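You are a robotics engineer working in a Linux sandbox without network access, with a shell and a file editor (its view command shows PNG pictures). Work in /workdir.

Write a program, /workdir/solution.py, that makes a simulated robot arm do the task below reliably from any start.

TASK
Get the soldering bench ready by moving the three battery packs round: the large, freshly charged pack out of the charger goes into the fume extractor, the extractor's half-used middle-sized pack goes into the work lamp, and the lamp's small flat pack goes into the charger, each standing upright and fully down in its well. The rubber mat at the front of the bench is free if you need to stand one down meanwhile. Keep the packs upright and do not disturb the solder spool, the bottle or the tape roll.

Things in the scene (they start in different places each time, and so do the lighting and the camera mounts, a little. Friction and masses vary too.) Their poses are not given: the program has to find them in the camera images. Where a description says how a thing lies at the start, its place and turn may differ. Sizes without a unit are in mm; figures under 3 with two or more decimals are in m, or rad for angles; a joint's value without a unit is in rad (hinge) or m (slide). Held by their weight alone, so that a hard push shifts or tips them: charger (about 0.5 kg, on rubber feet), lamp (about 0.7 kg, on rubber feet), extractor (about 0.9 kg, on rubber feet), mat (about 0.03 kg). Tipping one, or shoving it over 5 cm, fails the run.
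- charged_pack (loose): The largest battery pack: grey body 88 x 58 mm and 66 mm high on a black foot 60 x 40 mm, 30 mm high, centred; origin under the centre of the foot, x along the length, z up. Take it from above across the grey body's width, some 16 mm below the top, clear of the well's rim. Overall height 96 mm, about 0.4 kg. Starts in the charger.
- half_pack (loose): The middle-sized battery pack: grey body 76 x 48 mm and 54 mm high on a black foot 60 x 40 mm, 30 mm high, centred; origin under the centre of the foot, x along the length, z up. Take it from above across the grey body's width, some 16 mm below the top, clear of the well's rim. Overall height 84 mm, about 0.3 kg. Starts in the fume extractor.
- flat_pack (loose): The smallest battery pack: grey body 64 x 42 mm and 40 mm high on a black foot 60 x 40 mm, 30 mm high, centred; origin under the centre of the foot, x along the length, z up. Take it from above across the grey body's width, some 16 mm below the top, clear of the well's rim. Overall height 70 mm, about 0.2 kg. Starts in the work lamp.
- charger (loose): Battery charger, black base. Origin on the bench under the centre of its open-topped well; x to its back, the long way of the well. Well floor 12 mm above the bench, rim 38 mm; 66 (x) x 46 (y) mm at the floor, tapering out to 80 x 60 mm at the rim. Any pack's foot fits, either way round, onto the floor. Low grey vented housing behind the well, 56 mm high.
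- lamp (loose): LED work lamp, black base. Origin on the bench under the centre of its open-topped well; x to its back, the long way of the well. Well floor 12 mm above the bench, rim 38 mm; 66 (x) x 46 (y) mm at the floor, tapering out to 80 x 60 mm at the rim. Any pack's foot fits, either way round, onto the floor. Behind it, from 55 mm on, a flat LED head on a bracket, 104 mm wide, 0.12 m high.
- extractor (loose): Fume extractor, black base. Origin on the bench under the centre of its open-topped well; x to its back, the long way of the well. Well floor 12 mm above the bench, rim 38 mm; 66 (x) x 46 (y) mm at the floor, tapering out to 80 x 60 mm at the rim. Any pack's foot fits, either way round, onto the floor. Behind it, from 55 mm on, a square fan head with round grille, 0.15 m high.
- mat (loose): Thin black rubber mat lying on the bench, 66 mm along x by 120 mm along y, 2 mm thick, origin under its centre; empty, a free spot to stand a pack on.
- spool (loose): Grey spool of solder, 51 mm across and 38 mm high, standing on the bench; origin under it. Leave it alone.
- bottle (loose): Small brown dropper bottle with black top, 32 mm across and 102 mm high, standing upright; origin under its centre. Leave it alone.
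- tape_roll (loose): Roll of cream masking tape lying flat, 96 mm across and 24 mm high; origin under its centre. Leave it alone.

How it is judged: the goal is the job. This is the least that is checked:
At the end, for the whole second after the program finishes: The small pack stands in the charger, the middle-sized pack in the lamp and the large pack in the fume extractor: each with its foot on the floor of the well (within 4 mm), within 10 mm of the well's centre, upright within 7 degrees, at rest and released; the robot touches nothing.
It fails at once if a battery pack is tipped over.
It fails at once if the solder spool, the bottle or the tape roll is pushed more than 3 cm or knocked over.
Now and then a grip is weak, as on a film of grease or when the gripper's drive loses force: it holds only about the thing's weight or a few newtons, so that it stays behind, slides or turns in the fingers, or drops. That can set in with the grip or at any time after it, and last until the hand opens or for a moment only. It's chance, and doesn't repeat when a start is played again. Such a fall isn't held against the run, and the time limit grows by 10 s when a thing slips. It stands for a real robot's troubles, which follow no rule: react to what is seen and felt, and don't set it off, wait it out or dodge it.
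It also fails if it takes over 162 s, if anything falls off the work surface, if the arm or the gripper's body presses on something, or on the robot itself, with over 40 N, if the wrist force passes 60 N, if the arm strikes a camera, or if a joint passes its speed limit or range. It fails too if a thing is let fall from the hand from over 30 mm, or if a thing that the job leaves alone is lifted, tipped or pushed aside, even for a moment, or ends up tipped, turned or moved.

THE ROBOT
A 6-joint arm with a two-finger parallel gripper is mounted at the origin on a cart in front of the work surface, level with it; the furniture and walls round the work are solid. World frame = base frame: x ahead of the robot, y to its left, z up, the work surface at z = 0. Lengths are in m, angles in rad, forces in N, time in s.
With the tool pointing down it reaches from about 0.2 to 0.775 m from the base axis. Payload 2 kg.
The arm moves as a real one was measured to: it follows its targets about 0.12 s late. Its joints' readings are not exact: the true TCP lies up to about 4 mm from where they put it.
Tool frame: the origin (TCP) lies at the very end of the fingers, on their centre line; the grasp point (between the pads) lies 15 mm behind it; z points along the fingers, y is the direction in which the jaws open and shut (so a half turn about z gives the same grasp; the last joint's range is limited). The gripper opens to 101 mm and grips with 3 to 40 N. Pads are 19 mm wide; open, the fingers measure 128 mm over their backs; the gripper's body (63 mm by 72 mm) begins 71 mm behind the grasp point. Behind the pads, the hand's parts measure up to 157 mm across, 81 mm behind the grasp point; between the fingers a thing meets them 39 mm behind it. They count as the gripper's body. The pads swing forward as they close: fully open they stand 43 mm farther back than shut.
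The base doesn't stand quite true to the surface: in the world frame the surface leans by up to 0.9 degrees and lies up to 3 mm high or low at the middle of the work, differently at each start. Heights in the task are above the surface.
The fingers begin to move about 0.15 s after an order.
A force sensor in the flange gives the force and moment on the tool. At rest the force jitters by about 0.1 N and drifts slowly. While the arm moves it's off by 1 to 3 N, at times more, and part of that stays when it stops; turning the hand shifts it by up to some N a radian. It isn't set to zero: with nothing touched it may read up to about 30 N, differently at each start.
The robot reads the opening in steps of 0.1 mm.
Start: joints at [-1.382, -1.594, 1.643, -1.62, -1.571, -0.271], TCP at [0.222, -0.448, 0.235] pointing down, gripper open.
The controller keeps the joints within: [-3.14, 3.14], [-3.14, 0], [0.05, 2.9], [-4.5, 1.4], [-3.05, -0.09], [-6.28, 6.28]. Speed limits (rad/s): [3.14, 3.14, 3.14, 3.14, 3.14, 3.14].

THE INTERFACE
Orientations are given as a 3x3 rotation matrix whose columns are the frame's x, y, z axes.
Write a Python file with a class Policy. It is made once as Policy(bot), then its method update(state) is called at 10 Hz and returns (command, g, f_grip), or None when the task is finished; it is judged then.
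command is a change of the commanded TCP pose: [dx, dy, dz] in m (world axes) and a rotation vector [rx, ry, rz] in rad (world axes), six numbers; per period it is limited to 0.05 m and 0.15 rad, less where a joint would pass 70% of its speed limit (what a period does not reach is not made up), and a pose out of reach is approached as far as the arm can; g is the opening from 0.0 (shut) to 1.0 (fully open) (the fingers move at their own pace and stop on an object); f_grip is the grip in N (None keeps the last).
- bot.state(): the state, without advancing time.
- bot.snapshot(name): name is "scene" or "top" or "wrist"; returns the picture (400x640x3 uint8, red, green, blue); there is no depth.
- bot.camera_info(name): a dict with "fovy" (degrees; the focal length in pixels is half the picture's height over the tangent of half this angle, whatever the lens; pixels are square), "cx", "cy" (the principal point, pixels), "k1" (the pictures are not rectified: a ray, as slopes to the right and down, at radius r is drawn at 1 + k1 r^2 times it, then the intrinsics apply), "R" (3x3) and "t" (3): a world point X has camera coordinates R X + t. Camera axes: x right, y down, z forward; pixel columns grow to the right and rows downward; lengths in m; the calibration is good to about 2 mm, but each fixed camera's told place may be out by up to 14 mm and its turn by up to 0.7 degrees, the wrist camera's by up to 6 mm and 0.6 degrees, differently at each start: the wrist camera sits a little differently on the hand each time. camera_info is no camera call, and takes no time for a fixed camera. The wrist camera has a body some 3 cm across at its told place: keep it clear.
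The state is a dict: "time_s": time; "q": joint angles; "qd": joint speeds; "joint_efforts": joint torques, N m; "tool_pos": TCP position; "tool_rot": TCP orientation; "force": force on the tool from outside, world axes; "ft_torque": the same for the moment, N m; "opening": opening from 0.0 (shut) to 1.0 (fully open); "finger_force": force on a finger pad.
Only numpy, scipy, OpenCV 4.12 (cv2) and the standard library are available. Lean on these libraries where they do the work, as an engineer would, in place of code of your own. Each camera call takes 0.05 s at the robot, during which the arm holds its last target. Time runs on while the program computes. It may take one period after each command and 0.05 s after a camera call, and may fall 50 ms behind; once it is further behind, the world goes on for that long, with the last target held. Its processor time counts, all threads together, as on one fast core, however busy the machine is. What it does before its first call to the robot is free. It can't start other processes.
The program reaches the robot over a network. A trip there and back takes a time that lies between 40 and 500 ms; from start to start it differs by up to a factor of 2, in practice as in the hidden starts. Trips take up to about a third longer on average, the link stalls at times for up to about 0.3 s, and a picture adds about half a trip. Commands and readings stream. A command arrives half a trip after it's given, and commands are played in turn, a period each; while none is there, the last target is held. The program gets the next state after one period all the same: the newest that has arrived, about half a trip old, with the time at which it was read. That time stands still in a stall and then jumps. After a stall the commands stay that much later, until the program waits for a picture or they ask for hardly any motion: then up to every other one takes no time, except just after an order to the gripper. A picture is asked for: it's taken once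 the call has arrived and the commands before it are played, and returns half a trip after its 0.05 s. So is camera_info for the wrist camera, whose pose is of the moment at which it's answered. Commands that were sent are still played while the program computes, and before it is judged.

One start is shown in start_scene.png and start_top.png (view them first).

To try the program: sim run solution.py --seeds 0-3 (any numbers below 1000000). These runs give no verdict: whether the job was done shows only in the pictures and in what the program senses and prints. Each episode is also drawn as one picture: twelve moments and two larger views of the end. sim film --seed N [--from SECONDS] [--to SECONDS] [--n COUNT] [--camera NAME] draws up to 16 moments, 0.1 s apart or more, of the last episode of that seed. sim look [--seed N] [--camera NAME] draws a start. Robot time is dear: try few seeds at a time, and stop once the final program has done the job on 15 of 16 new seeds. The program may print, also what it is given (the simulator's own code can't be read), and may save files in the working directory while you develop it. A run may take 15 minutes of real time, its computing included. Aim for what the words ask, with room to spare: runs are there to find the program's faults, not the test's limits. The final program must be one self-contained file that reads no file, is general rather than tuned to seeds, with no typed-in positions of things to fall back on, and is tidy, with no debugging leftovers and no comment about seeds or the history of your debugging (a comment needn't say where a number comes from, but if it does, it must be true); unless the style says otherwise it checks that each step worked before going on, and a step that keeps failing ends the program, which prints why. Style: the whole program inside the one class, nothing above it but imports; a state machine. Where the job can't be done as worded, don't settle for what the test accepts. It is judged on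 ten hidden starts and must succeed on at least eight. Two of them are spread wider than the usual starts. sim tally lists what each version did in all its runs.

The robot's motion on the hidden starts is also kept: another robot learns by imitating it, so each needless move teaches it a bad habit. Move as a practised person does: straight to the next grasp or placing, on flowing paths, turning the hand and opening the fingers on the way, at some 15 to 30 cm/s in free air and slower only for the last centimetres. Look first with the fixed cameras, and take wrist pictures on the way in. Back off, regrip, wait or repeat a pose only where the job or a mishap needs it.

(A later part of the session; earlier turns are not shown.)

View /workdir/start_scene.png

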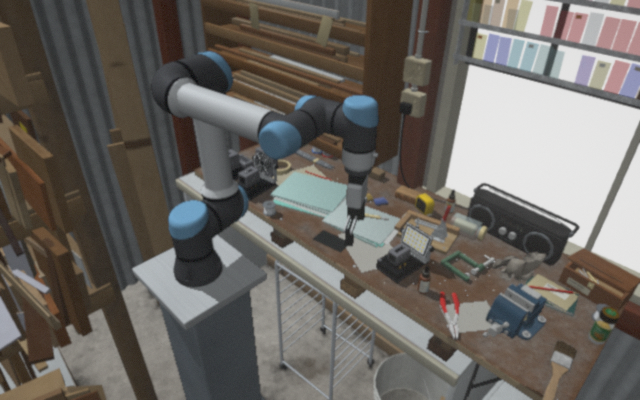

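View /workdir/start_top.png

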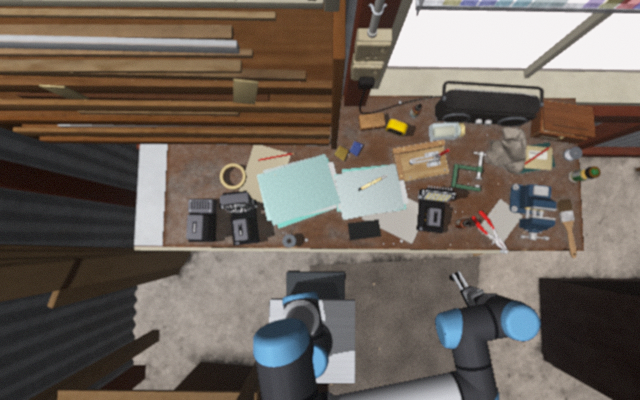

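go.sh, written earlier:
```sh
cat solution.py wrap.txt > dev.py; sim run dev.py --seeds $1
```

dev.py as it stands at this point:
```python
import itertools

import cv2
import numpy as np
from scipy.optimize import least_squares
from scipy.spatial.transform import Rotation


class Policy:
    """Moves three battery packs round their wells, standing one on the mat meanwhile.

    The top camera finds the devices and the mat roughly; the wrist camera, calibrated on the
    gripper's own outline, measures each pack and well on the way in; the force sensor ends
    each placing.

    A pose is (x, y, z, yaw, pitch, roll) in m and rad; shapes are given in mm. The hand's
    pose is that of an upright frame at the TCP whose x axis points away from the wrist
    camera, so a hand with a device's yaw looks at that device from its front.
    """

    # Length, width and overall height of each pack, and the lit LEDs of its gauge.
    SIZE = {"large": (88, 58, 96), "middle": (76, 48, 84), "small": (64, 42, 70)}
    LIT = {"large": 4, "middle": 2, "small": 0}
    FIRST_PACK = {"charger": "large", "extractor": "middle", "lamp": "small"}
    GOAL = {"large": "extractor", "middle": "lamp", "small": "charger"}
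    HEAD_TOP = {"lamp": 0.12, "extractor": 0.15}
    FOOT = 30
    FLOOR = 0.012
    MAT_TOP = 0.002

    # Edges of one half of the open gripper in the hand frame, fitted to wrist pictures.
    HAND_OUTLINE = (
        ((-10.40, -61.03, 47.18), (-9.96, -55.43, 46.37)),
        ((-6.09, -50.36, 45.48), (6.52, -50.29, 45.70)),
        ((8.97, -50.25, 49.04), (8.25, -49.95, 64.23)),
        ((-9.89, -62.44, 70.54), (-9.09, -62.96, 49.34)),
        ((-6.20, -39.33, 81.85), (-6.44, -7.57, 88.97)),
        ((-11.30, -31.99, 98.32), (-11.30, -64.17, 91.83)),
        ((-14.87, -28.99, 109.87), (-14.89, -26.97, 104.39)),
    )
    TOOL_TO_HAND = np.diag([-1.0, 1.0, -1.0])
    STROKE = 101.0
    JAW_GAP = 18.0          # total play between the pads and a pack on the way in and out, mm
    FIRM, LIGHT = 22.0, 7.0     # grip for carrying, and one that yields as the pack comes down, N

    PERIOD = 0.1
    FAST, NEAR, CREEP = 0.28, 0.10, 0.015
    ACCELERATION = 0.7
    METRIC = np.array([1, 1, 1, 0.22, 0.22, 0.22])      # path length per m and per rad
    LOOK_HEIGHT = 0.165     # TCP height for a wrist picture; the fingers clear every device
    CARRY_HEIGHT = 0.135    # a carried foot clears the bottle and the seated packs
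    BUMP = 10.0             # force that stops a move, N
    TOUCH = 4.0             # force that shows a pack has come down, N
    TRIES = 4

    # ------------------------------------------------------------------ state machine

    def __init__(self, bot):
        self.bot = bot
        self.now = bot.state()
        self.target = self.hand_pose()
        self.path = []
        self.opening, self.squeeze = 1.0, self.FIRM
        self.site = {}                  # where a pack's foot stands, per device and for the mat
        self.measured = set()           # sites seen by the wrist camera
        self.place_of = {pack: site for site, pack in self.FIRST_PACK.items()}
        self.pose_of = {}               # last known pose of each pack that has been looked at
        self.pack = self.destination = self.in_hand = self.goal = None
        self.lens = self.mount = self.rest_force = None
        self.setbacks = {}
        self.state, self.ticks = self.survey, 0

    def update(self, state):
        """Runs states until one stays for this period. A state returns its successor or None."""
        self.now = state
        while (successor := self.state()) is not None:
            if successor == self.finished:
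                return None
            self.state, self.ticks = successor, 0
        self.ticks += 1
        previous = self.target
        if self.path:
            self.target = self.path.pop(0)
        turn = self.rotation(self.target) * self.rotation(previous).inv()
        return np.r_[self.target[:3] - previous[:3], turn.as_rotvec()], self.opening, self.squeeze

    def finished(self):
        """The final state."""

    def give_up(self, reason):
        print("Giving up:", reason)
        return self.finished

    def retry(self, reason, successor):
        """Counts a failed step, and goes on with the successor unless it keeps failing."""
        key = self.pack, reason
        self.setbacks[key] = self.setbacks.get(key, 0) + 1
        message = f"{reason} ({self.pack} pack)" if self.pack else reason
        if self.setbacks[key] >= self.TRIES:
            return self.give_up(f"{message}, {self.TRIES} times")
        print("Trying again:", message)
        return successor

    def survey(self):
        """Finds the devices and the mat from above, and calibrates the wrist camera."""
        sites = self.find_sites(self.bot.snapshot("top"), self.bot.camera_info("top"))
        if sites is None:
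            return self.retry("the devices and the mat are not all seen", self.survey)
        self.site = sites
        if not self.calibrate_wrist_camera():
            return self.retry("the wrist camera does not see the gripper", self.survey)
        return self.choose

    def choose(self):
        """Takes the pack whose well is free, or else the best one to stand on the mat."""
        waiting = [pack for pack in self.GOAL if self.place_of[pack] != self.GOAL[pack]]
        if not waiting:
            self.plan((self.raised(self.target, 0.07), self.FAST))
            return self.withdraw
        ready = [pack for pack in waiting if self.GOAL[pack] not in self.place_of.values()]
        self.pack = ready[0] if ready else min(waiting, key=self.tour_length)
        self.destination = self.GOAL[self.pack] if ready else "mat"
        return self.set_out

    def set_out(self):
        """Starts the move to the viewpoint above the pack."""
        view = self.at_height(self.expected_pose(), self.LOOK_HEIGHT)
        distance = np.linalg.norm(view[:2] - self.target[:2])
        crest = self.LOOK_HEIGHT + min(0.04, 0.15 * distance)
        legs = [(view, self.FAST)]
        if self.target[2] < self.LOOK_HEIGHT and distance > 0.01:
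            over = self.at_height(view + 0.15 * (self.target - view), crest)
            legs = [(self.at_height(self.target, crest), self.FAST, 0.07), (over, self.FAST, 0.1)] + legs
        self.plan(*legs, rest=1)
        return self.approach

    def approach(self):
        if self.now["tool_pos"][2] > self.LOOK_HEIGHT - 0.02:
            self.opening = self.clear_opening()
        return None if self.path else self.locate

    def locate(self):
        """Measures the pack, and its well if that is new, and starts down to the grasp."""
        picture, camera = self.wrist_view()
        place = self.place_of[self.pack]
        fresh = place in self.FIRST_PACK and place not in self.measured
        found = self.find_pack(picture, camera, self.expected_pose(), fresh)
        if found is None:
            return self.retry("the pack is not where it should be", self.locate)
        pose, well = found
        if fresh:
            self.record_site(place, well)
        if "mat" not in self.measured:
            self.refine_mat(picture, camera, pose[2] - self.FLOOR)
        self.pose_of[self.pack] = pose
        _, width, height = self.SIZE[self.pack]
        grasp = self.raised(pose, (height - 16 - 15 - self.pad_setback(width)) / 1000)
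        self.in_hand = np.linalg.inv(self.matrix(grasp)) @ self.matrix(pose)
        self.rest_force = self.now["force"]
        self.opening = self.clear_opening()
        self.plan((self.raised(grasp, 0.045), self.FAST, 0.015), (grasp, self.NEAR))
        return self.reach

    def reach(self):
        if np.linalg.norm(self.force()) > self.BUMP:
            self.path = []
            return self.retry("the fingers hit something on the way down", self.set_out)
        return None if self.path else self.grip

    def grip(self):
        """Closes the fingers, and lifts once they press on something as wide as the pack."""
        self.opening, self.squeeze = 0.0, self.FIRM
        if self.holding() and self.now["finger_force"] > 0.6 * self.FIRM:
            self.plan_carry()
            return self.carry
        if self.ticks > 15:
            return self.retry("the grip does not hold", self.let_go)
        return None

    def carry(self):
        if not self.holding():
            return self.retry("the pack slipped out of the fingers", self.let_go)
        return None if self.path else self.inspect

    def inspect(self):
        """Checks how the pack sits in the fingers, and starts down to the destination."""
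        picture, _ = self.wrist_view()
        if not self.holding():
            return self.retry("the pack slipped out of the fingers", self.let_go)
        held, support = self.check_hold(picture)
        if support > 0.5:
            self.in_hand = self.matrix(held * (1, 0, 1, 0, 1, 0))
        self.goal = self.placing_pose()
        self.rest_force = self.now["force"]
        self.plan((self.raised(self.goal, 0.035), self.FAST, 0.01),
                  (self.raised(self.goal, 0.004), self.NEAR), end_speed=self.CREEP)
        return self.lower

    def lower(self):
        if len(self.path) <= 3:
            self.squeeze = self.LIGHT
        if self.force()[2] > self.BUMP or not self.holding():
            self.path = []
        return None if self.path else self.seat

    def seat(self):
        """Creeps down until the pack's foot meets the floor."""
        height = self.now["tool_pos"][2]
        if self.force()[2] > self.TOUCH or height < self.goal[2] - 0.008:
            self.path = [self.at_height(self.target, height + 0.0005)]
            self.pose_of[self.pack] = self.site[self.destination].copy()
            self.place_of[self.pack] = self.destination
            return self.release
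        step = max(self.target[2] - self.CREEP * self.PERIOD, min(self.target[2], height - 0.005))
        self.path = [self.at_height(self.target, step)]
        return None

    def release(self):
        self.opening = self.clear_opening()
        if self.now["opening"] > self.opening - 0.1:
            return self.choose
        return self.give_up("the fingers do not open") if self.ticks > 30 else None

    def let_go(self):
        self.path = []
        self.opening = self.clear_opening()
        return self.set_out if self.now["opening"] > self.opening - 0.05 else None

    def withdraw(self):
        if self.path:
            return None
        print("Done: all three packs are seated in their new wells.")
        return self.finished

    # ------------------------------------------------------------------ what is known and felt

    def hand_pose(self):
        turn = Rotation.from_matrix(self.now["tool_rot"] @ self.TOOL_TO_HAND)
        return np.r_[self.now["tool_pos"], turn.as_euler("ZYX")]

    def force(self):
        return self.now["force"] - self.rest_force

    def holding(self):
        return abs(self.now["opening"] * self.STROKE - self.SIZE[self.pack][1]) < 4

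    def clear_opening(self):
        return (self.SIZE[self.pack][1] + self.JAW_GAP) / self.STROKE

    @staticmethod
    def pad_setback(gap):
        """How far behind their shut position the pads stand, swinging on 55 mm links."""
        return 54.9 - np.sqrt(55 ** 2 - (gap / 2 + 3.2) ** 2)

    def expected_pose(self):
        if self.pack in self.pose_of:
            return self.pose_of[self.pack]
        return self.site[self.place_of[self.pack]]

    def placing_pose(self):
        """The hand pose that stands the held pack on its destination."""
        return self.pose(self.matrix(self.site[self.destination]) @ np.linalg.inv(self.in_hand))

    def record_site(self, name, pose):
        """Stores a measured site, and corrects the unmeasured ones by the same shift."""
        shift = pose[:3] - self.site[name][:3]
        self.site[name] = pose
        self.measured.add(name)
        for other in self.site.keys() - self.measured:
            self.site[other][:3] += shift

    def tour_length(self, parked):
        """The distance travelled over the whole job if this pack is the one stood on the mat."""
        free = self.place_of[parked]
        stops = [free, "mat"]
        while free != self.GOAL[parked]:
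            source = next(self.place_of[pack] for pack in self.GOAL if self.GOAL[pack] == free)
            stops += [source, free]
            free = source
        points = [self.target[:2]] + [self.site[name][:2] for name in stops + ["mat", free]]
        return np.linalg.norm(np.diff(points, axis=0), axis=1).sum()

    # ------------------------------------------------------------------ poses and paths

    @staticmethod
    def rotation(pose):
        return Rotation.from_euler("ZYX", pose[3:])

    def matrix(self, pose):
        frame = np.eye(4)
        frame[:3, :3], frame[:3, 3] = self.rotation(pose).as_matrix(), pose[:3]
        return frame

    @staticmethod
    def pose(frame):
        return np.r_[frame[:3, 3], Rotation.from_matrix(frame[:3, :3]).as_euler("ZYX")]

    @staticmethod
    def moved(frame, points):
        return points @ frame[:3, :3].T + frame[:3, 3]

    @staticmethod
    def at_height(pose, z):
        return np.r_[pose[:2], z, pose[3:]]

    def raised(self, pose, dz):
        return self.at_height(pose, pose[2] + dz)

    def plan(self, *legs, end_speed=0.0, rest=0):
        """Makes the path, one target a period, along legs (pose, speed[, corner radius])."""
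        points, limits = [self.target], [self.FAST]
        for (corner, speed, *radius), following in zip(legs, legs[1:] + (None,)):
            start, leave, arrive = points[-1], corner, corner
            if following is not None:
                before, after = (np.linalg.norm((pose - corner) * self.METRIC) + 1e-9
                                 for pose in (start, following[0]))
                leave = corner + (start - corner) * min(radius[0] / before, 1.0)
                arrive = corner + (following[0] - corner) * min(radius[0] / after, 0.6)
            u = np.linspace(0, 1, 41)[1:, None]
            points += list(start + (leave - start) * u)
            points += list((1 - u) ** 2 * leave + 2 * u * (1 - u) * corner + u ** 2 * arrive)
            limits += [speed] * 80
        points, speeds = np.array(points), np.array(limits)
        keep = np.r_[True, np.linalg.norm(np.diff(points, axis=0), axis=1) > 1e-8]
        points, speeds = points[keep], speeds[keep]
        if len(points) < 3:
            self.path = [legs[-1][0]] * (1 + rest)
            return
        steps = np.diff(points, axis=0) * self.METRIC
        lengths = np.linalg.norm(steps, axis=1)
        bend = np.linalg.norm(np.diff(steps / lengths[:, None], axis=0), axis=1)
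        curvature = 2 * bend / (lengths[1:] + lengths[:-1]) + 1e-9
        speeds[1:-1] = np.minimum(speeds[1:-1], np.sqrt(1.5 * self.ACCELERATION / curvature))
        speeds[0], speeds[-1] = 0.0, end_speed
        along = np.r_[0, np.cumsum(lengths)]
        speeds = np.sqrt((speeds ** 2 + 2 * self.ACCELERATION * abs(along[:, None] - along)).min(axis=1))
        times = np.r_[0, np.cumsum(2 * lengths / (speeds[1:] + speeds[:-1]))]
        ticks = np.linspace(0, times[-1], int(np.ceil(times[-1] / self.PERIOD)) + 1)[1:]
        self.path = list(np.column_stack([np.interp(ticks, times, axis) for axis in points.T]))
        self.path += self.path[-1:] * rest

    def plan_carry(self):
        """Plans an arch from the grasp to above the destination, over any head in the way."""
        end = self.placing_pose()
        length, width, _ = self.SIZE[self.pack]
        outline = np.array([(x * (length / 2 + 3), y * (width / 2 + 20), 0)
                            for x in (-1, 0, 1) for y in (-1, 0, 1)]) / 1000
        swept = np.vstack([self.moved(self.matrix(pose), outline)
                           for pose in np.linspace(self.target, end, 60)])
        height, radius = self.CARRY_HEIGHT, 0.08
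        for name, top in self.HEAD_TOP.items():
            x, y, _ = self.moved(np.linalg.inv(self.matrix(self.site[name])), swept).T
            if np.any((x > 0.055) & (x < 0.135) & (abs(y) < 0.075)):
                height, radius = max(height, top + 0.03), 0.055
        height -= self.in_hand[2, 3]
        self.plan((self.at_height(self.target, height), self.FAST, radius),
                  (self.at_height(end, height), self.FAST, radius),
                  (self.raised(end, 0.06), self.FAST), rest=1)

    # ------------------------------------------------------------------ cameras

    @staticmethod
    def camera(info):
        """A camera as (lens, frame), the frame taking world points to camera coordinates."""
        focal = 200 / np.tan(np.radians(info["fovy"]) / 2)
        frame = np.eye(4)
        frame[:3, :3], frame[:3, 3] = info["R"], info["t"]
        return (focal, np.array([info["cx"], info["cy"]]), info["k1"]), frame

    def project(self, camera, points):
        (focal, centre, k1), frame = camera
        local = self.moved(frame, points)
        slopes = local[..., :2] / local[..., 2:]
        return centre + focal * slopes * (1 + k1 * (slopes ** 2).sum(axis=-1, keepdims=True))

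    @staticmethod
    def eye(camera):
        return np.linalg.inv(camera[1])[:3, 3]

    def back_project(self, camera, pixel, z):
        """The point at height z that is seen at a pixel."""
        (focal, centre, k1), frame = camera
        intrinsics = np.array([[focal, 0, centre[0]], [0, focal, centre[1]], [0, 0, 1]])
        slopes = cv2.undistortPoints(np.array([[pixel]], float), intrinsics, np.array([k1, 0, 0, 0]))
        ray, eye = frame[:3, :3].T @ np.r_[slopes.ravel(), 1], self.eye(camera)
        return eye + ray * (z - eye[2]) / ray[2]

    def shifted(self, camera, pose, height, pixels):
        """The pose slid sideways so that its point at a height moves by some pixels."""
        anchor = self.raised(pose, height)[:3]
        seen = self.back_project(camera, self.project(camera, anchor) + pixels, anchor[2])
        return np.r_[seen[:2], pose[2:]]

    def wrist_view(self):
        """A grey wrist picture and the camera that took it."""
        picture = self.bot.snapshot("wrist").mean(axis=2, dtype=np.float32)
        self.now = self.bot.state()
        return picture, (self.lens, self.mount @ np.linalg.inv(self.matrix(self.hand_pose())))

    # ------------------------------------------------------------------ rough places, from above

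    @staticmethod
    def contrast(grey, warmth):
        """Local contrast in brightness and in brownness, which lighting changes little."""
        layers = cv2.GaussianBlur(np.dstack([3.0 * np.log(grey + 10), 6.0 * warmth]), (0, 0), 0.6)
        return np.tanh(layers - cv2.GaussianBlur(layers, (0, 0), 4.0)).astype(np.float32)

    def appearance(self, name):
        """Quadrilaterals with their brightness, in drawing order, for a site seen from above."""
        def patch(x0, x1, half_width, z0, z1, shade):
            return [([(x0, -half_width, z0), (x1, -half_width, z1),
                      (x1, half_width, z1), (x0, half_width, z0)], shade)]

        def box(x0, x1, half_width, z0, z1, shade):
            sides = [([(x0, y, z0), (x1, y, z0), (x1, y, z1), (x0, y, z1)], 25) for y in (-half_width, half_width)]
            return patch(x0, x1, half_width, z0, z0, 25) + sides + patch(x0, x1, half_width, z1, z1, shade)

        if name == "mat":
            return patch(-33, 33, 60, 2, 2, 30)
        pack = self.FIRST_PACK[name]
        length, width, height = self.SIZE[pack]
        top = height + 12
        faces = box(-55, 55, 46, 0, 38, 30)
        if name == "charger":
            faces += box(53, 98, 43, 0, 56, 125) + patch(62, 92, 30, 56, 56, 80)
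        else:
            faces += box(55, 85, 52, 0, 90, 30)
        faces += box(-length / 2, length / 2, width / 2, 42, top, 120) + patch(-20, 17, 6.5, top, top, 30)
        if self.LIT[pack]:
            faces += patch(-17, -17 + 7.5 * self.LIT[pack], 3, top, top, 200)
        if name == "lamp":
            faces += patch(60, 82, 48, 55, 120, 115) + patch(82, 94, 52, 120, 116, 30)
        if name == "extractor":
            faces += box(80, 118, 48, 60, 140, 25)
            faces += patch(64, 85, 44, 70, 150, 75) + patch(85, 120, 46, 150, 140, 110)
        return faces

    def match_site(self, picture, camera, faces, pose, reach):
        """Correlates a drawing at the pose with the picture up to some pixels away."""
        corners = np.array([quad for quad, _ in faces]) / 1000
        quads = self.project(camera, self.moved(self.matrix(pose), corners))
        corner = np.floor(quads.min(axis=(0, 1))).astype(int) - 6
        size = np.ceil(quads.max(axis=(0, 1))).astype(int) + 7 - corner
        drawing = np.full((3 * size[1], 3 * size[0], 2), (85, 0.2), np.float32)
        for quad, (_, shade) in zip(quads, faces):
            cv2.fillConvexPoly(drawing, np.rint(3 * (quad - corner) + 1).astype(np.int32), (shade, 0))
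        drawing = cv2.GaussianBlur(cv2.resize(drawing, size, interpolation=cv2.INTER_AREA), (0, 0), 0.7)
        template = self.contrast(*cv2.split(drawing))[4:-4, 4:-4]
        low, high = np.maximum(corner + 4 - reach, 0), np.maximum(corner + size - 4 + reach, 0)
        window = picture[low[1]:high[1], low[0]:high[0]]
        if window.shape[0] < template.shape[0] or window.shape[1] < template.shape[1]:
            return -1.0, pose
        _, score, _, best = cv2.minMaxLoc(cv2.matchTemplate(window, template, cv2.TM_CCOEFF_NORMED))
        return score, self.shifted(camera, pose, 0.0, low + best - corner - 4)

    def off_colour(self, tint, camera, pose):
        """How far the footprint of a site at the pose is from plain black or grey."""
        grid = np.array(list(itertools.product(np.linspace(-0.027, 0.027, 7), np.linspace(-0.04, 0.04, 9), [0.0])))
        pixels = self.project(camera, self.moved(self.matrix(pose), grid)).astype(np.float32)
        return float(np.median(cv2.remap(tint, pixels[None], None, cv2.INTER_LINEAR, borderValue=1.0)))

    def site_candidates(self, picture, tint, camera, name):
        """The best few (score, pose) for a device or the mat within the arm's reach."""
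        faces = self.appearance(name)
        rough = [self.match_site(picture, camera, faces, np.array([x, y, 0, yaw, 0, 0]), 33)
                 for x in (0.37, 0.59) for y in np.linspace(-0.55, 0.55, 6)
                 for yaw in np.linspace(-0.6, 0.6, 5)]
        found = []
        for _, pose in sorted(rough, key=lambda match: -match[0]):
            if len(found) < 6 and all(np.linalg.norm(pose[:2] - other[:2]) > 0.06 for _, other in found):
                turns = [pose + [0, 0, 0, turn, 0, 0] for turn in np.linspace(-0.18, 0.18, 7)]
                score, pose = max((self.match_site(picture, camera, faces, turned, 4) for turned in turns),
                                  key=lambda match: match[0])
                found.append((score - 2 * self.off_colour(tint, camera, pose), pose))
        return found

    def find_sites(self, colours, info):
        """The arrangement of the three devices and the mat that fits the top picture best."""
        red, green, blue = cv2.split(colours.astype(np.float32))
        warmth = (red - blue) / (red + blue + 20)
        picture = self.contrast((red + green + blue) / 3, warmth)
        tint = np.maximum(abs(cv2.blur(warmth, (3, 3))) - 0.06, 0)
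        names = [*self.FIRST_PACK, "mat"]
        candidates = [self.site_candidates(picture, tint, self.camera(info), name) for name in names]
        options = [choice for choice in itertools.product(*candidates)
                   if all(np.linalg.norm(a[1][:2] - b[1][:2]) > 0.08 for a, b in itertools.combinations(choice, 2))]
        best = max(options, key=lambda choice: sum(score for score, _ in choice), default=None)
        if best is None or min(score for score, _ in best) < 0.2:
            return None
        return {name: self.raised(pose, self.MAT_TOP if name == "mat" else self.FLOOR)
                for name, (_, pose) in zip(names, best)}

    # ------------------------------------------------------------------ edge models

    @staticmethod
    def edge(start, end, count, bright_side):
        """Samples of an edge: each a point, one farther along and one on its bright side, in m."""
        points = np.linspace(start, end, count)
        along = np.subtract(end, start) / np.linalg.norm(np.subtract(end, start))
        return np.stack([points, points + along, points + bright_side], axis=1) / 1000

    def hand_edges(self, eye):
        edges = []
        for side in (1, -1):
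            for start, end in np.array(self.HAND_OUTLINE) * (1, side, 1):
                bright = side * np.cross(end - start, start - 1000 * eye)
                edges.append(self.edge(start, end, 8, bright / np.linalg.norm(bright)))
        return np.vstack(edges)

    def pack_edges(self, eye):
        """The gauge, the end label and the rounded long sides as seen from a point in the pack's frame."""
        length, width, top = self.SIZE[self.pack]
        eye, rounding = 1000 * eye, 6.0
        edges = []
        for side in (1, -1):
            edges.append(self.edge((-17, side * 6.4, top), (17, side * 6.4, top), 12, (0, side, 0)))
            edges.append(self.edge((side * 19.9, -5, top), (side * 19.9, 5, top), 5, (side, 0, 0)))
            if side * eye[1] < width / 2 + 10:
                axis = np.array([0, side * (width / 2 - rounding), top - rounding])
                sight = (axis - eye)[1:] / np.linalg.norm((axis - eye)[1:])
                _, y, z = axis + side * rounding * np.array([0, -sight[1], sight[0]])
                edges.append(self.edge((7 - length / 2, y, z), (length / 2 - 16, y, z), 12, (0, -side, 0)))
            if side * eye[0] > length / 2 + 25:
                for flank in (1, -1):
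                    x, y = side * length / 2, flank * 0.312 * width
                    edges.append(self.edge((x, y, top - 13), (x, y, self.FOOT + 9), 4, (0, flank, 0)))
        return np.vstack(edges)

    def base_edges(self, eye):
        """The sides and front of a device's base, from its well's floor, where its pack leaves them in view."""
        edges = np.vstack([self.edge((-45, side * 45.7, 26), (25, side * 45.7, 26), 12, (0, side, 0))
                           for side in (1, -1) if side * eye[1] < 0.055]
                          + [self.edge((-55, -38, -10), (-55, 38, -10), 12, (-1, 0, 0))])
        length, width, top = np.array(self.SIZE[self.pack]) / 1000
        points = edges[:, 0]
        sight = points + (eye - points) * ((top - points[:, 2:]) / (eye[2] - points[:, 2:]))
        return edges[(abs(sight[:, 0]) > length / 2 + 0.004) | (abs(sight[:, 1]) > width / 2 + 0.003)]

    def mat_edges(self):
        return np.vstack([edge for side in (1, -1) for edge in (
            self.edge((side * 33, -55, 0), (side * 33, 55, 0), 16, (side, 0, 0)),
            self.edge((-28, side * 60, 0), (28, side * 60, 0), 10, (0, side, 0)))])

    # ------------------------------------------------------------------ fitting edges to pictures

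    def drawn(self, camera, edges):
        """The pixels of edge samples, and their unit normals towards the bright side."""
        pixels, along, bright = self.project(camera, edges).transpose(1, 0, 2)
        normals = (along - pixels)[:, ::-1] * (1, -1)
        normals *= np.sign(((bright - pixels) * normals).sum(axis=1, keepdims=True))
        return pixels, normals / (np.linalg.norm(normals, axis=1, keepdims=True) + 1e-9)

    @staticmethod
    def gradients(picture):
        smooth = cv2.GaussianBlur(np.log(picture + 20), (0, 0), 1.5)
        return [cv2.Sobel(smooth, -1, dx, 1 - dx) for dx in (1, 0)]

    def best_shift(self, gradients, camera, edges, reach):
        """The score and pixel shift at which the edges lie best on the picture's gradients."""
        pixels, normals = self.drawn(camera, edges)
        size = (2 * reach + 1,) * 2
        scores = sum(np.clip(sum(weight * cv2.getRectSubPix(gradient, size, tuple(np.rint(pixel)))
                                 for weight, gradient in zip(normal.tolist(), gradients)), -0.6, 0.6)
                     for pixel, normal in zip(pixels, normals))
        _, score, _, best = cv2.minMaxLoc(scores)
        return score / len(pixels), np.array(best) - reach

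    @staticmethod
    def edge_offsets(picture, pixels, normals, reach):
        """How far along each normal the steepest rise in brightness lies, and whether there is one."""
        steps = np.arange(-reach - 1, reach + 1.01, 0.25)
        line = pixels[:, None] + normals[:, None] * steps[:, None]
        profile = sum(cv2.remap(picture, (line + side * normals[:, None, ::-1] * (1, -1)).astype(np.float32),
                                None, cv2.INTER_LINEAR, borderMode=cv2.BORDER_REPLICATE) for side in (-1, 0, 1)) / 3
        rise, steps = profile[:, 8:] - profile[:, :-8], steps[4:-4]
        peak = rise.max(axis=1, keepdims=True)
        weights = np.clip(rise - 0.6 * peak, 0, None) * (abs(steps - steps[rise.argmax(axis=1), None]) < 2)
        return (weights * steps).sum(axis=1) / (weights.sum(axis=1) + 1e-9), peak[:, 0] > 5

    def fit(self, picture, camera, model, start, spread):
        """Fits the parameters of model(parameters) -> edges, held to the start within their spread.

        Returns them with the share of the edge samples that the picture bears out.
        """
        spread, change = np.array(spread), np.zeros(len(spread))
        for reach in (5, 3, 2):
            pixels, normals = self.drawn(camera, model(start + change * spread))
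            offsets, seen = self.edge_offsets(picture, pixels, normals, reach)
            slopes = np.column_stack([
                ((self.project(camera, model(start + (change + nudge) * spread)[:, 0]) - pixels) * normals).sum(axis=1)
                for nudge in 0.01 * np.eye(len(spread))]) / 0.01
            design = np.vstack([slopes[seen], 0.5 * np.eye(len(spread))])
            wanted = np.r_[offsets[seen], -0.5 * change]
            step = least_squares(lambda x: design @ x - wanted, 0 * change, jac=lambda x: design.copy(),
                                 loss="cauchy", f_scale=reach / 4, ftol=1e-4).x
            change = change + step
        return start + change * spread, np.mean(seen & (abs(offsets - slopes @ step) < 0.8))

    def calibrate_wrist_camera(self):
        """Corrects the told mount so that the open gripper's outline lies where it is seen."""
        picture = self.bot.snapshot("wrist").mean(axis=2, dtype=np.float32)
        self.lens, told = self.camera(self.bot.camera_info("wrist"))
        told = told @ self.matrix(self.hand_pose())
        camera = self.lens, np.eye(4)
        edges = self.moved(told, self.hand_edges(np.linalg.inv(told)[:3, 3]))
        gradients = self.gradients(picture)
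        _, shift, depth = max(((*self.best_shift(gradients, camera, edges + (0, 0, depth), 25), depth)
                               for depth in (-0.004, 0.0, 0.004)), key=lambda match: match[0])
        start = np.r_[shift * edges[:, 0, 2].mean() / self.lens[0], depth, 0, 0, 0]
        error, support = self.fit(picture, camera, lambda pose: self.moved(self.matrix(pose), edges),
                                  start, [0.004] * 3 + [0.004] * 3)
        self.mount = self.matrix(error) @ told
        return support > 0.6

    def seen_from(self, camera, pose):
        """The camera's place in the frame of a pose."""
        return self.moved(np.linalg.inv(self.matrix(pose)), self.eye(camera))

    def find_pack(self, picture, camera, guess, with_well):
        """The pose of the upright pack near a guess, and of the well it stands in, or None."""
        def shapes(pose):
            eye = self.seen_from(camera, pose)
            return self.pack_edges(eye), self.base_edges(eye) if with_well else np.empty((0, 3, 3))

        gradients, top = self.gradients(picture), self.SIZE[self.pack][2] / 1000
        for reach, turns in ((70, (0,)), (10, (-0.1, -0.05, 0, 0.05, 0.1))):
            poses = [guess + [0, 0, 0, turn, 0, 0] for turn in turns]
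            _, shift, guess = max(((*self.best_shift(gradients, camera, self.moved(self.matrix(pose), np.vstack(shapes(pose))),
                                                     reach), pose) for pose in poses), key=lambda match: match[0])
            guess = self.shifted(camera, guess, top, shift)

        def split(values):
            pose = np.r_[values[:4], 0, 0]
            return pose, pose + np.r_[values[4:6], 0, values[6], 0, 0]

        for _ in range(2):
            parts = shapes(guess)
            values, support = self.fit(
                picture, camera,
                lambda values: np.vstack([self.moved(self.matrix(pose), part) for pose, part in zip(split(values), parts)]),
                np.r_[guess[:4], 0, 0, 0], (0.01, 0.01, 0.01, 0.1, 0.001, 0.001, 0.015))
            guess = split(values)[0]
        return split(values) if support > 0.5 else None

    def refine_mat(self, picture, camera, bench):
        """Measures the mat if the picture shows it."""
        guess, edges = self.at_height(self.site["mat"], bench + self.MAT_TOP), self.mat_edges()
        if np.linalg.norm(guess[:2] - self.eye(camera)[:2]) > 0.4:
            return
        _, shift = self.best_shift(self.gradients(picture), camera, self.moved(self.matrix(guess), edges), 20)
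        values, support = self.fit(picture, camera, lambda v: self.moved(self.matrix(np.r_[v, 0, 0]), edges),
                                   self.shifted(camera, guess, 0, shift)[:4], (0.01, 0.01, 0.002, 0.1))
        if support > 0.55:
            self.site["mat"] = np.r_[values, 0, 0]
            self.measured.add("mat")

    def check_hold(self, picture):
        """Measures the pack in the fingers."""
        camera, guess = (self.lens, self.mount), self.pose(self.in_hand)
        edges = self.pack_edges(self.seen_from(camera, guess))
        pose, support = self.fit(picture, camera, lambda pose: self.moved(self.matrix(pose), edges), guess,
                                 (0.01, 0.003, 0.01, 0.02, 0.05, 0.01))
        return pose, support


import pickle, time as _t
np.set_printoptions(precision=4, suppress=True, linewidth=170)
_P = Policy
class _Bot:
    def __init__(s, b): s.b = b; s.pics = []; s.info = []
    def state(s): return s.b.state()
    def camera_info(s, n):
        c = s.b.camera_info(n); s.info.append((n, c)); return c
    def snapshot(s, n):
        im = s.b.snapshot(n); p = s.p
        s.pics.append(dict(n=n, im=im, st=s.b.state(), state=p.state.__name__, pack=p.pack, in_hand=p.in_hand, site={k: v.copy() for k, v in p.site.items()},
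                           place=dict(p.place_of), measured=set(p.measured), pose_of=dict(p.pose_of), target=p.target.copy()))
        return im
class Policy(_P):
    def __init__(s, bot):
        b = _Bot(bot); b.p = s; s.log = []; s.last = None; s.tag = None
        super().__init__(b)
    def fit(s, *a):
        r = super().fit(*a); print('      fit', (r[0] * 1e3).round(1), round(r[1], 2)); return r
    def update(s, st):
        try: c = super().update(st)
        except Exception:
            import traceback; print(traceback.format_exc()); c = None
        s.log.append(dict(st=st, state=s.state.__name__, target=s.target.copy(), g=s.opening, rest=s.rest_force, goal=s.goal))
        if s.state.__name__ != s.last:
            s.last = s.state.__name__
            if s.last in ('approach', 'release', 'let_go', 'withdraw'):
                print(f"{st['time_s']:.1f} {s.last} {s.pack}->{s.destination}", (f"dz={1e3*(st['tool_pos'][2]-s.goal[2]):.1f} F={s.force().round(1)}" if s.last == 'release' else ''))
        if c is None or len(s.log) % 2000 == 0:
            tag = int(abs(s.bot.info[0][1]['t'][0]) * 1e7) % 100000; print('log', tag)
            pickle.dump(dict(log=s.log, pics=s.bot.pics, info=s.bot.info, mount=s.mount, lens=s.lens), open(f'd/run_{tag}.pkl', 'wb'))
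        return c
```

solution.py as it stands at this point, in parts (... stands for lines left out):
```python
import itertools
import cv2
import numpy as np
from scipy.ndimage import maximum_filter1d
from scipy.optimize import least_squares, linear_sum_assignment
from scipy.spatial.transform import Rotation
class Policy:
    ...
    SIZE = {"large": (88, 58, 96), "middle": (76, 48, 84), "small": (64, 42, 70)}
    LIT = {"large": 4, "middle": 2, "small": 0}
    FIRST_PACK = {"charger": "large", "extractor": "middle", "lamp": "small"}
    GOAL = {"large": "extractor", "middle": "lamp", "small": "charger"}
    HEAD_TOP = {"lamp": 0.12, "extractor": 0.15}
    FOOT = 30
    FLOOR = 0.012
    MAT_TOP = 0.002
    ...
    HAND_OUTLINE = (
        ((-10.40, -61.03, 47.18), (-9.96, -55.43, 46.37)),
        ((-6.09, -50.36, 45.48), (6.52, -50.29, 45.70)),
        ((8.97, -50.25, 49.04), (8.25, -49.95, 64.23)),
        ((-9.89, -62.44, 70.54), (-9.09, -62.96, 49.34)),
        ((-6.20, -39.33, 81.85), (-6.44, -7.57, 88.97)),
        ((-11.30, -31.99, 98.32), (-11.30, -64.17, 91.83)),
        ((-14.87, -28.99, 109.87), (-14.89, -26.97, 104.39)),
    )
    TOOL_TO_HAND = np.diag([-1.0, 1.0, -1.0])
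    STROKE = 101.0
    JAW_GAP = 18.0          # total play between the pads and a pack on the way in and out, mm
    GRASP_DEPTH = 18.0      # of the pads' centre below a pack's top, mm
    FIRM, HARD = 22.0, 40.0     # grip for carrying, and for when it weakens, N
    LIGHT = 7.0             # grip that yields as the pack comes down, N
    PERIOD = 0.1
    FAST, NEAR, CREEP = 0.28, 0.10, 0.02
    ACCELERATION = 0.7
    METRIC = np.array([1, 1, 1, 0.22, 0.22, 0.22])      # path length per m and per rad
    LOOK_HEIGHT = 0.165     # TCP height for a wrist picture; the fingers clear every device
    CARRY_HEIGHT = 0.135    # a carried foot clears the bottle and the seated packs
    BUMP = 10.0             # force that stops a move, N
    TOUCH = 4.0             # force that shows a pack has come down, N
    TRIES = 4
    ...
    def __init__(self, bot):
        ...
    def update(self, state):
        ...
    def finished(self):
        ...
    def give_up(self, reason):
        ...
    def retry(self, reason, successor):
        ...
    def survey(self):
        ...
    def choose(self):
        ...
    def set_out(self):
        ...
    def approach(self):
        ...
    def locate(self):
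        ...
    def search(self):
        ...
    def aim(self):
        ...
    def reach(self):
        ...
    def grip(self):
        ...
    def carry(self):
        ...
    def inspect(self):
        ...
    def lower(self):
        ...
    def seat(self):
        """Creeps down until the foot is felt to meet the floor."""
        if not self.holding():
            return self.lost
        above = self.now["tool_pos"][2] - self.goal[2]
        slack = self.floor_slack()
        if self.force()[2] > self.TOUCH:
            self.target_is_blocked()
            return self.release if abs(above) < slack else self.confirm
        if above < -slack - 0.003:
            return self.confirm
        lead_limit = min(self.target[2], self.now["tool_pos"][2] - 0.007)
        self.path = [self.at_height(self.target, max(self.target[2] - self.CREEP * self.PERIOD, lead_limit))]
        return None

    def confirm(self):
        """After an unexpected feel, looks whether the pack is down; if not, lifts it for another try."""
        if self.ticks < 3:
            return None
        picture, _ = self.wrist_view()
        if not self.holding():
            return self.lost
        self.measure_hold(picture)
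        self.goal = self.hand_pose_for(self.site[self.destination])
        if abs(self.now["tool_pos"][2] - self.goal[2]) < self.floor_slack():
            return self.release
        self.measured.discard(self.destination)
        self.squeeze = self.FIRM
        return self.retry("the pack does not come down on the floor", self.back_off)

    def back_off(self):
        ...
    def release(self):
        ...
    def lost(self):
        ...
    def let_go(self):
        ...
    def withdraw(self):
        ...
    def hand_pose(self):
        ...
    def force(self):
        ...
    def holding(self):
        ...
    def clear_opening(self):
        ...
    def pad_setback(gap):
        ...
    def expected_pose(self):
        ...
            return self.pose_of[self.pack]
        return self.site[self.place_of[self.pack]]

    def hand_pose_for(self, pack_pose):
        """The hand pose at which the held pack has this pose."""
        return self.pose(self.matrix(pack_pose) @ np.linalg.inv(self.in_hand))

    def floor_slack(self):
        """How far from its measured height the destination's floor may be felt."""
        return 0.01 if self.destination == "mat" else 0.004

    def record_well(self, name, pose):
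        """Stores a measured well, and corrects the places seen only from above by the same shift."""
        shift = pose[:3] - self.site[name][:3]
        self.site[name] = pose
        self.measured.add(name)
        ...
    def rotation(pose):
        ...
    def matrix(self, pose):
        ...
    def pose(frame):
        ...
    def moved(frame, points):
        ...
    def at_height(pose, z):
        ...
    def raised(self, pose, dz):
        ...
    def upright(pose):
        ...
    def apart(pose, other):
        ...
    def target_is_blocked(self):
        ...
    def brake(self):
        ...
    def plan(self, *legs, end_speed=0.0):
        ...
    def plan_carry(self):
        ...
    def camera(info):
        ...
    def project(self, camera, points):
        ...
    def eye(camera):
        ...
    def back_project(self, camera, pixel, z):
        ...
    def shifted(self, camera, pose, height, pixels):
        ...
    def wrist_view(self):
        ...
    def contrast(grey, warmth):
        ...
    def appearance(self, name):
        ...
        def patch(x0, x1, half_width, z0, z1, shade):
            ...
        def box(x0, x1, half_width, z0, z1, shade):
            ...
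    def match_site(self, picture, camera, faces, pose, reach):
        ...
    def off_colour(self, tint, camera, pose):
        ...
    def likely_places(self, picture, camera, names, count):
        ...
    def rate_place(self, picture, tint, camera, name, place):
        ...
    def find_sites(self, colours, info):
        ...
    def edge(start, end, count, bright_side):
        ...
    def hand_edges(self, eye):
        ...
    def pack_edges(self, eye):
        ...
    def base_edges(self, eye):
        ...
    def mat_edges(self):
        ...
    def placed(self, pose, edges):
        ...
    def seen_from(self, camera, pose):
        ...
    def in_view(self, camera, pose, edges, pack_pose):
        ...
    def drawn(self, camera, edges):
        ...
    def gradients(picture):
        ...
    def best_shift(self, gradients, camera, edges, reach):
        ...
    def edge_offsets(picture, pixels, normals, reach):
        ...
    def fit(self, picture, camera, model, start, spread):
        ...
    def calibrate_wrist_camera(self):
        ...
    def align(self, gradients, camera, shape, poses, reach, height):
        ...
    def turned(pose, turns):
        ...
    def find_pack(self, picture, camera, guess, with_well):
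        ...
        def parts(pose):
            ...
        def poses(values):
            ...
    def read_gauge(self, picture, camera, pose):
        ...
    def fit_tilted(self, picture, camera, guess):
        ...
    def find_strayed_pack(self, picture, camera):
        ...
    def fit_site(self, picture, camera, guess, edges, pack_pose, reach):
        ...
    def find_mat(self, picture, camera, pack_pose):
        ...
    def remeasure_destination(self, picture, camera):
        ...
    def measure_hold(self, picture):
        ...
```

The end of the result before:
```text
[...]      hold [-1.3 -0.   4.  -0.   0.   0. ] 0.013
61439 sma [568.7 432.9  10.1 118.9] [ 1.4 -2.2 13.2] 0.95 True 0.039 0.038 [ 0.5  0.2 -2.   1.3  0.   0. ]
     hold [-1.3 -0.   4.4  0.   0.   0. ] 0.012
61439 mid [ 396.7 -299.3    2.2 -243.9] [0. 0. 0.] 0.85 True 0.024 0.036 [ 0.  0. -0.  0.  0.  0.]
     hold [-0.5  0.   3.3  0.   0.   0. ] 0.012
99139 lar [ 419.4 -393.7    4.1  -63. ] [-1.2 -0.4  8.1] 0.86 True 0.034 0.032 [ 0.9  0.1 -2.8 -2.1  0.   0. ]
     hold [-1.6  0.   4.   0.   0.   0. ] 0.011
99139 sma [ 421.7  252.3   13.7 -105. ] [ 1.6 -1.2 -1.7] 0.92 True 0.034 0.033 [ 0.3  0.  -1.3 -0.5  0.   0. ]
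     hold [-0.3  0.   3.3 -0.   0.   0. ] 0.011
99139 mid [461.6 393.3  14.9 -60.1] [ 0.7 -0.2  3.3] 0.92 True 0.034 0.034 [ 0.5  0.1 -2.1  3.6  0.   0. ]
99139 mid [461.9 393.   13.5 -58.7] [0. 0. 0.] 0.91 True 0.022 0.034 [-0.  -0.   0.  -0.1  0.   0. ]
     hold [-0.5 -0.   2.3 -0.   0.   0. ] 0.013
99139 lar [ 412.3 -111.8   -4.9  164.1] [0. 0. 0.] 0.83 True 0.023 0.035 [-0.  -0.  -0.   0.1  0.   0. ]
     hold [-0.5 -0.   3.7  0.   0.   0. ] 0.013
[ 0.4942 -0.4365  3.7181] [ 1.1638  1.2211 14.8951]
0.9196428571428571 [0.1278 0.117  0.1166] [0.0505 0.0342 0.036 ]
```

```bash
cd /workdir; python3 - <<'E'
s=open('solution.py').read()
def rep(a,b):
    global s
    assert a in s,a
    s=s.replace(a,b)
rep('''        above = self.now["tool_pos"][2] - self.goal[2]
        slack = self.floor_slack()
        if self.force()[2] > self.TOUCH:
            self.target_is_blocked()
            return self.release if abs(above) < slack else self.confirm
        if above < -slack - 0.003:
''','''        if self.force()[2] > self.TOUCH:
            self.target_is_blocked()
            return self.release if self.at_floor() else self.confirm
        if self.now["tool_pos"][2] < self.goal[2] - 0.012:
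''')
rep('''        if abs(self.now["tool_pos"][2] - self.goal[2]) < self.floor_slack():''','''        if self.at_floor():''')
rep('''    def floor_slack(self):
        """How far from its measured height the destination's floor may be felt."""
        return 0.01 if self.destination == "mat" else 0.004
''','''    def at_floor(self):
        """Whether the foot is at the destination's floor, rather than caught on a well's wall."""
        return -0.011 < self.now["tool_pos"][2] - self.goal[2] < (0.01 if self.destination == "mat" else 0.004)
''')
open('solution.py','w').write(s)
s=open('wrap.txt').read()
rep('''    def fit(s, *a):
        r = super().fit(*a); print('      fit', (r[0] * 1e3).round(1), round(r[1], 2)); return r
''','''    def find_pack(s, *a):
        r = super().find_pack(*a); print('      pack', (r[0][:4] * 1e3).round(1), ((r[1]-r[0])[[0,1,3]]*1e3).round(1), round(r[2], 2)); return r
    def fit_site(s, *a):
        r = super().fit_site(*a); print('      site', None if r is None else ((r[:4]*1e3).round(1), ((r-a[2])[:4]*1e3).round(1))); return r
    def measure_hold(s, *a):
        g = s.pose(s.in_hand); super().measure_hold(*a); s.dh = ((s.pose(s.in_hand) - g) * 1e3).round(1)
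''')
rep('''F={s.force().round(1)}"''','''F={s.force().round(1)} hold {s.dh}"''')
rep("('approach', 'release', 'let_go', 'withdraw')","('release', 'let_go', 'confirm')")
open('wrap.txt','w').write(s)
E
sh go.sh 7,12,13,14,20,21 2>&1 | grep -v drawn
```

```text
seed 7: ran (39.2 s, 0.77 s of it while the program computed)
  peaks (forces smoothed over 0.04 s; joint_speed as a share of its limit): {'wrist_N': 16.1, 'joint_speed': 0.42}
  printed:
          pack [ 417.9 -425.9    5.3  -69.4] [  1.7   0.9 -16.8] 0.87
          site (array([ 394.7, -288. ,   -2.8,  -73.8]), array([  3.4,   0.3,   2. , -13.8]))
    7.5 release large->mat dz=0.6 F=[-4.9  2.6 21. ] hold [-2.2  0.   1.2  0.   0.   0. ]
          pack [429.3 501.5  16.8  76. ] [ 2.4  0.2 28.6] 0.99
    18.8 release small->charger dz=1.8 F=[-1.9  1.1 12.2] hold [0.2 0.  1.  0.  0.  0. ]
          pack [442.  288.7  14.3 -65.5] [-0.1  0.1 23.3] 0.91
    27.1 release middle->lamp dz=0.8 F=[-4.  -6.8 18.7] hold [0.4 0.  1.7 0.  0.  0. ]
          pack [ 394.8 -292.2   -4.2  -50.5] [0. 0. 0.] 0.76
    36.9 release large->extractor dz=1.6 F=[-4.1 -2.  13.7] hold [  1.1   4.3   2.6   4.3 -14.   52.9]
    Done: all three packs are seated in their new wells.
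    log 79664
seed 12: ran (45.84 s, 0.87 s of it while the program computed)
  peaks (forces smoothed over 0.04 s; joint_speed as a share of its limit): {'wrist_N': 18.76, 'joint_speed': 0.42}
  printed:
          pack [ 418.8 -419.4   11.2 -108.6] [ 2.5 -0.3  5.9] 0.86
          site (array([ 426.1, -164.6,    0.6,  -18.2]), array([  1.8,  -0.4,  -0.6, -18.2]))
    7.6 confirm large->mat 
    Trying again: the pack does not come down on the floor (large pack)
          site (array([ 419.6, -165.7,    3.7,    0.1]), array([-6.5, -1.2,  3.1, 18.3]))
    10.3 release large->mat dz=0.5 F=[-3.7  4.8 18.4] hold [  1.4   0.6   0.4   1.3 -16.4   4.7]
          pack [ 515.8  419.3    6.6 -116.2] [-0.3 -2.4 26.6] 0.89
    Trying again: the pack slipped out of the fingers (small pack)
    15.8 let_go small->charger 
          pack [ 515.5  418.3   10.6 -104.3] [0. 0. 0.] 0.88
    23.8 release small->charger dz=2.4 F=[-6.1  4.6 16.7] hold [ 0.2  0.  -2.2  0.   0.   0. ]
          pack [415.1 290.3   7.   38.8] [ -0.4   0.1 -10.4] 0.97
    32.4 release middle->lamp dz=1.8 F=[-4.1 -2.  15.9] hold [-0.  0.  2.  0.  0.  0.]
          pack [ 414.4 -169.4   -2.2   -5.8] [0. 0. 0.] 0.52
    40.9 confirm large->extractor 
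    Trying again: the pack does not come down on the floor (large pack)
          site None
    43.5 release large->extractor dz=1.8 F=[-2.7 -2.3 11.9] hold [-0.4  0.3  0.1 -1.8  4.6  2.4]
    Done: all three packs are seated in their new wells.
    log 97209
seed 13: ran (39.28 s, 0.81 s of it while the program computed)
  peaks (forces smoothed over 0.04 s; joint_speed as a share of its limit): {'wrist_N': 15.29, 'joint_speed': 0.43}
  printed:
          pack [ 454.7 -392.7    8.4  -83.9] [ 0.2 -0.9  6.1] 0.88
          site (array([ 433.8, -245.7,   -0.9,  142. ]), array([  5.8,  -3.5,   0.7, -38. ]))
    7.8 release large->mat dz=1.3 F=[-0.5  0.8 10.2] hold [-2.4  0.   0.7  0.   0.   0. ]
          pack [ 449.2  430.2   12.2 -107.4] [ -0.9  -2.  -10.2] 0.94
    18.4 release small->charger dz=2.4 F=[-4.  -0.7  6.9] hold [0.  0.  1.8 0.  0.  0. ]
          pack [468.7 272.6  11.3  83.2] [ 2.  -1.  16.7] 0.96
    27.4 release middle->lamp dz=1.2 F=[ 0.5 -1.4  9.1] hold [-0.2  0.   1.7  0.   0.   0. ]
          pack [ 433.2 -249.7   -1.7  161. ] [0. 0. 0.] 0.79
    36.9 release large->extractor dz=0.9 F=[-5.  -1.9 16.5] hold [ 0.6  4.2  2.6  0.1 -0.6 50.3]
    Done: all three packs are seated in their new wells.
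    log 44761
seed 14: ran (38.98 s, 0.72 s of it while the program computed)
  peaks (forces smoothed over 0.04 s; joint_speed as a share of its limit): {'wrist_N': 17.02, 'joint_speed': 0.41}
  printed:
          pack [ 424.2 -500.2   11.3  130.3] [  0.6   0.6 -11.7] 0.98
          site (array([ 413.7, -138.5,   -4.4,  126.2]), array([-2.2, -2.4, -5.7,  6.2]))
    7.8 release middle->mat dz=3.8 F=[-4.6  5.8 20.1] hold [-1.8  0.  -0.1  0.   0.   0. ]
          pack [ 412.2  502.5    5.3 -106.9] [ 0.4 -2.3 26.6] 0.91
    18.9 release large->extractor dz=1.5 F=[-2.   0.4  7.8] hold [0.4 0.  1.3 0.  0.  0. ]
          pack [442.7 340.5   7.8 118.8] [ 2.5  0.9 20.2] 0.93
    27.5 release small->charger dz=1.0 F=[-3.2 -2.6 19.1] hold [-0.1  0.   0.3  0.   0.   0. ]
          pack [ 413.4 -141.6   -3.   145.9] [0. 0. 0.] 0.83
    36.6 release middle->lamp dz=0.3 F=[-4.1 -3.5 17.3] hold [0.2 0.  3.4 0.  0.  0. ]
    Done: all three packs are seated in their new wells.
    log 80216
seed 20: ran (39.13 s, 0.68 s of it while the program computed)
  peaks (forces smoothed over 0.04 s; joint_speed as a share of its limit): {'wrist_N': 16.54, 'joint_speed': 0.41}
  printed:
          pack [ 445.3 -403.1   12.4  131.9] [ 1.2 -0.6 -5.8] 0.86
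          site (array([ 395.1, -284.6,    0.3,  -47.7]), array([  4.5,  -0.1,  -2.1, -47.7]))
    7.6 release small->mat dz=1.1 F=[-2.5  4.3 14.1] hold [-2.8  0.   0.7  0.   0.   0. ]
          pack [417.  452.4   4.3 -48.1] [ 2.5 -0.4  1.4] 0.96
    18.3 release middle->lamp dz=2.4 F=[-5.6  2.1 12.7] hold [0.3 0.  1.5 0.  0.  0. ]
          pack [499.1 272.5   6.6  53.8] [  2.5   0.9 -18.6] 0.95
    26.8 release large->extractor dz=2.0 F=[-2.6 -0.8 10. ] hold [-0.5  0.   1.8  0.   0.   0. ]
          pack [ 394.3 -288.4    0.7  -28. ] [0. 0. 0.] 0.79
    36.8 release small->charger dz=1.2 F=[-5.8 -1.7 18.1] hold [-0.3  0.   1.9  0.   0.   0. ]
    Done: all three packs are seated in their new wells.
    log 3381
seed 21: ran (38.62 s, 0.78 s of it while the program computed)
  peaks (forces smoothed over 0.04 s; joint_speed as a share of its limit): {'wrist_N': 18.02, 'joint_speed': 0.42}
  printed:
          pack [ 411.8 -429.3   15.4  -23. ] [-0.4  0.5 -3.5] 0.96
          site (array([ 398.6, -199.3,    2.7,  -94.4]), array([  6.7,  -2.9,  -2.7, -34.4]))
    7.9 release small->mat dz=1.2 F=[-2.   6.3 20.3] hold [-1.7  0.   0.3  0.   0.   0. ]
          pack [517.4 495.5   6.8  78.7] [ 0.3 -0.2 -7. ] 0.95
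    18.8 release middle->lamp dz=0.8 F=[-2.7  0.1 12.1] hold [-0.7  0.   1.2  0.   0.   0. ]
          pack [414.1 247.6  10.4 -18.7] [ 0.4 -1.3 -8.8] 0.85
    27.0 release large->extractor dz=2.0 F=[-3.5 -3.2  9.6] hold [-0.   0.   2.1  0.   0.   0. ]
          pack [ 397.3 -202.9    0.6  -80.1] [0. 0. 0.] 0.83
    36.2 release small->charger dz=1.2 F=[-4.1 -3.5 20.4] hold [-0.4  0.   4.8  0.   0.   0. ]
    Done: all three packs are seated in their new wells.
    log 33350
6 run
```

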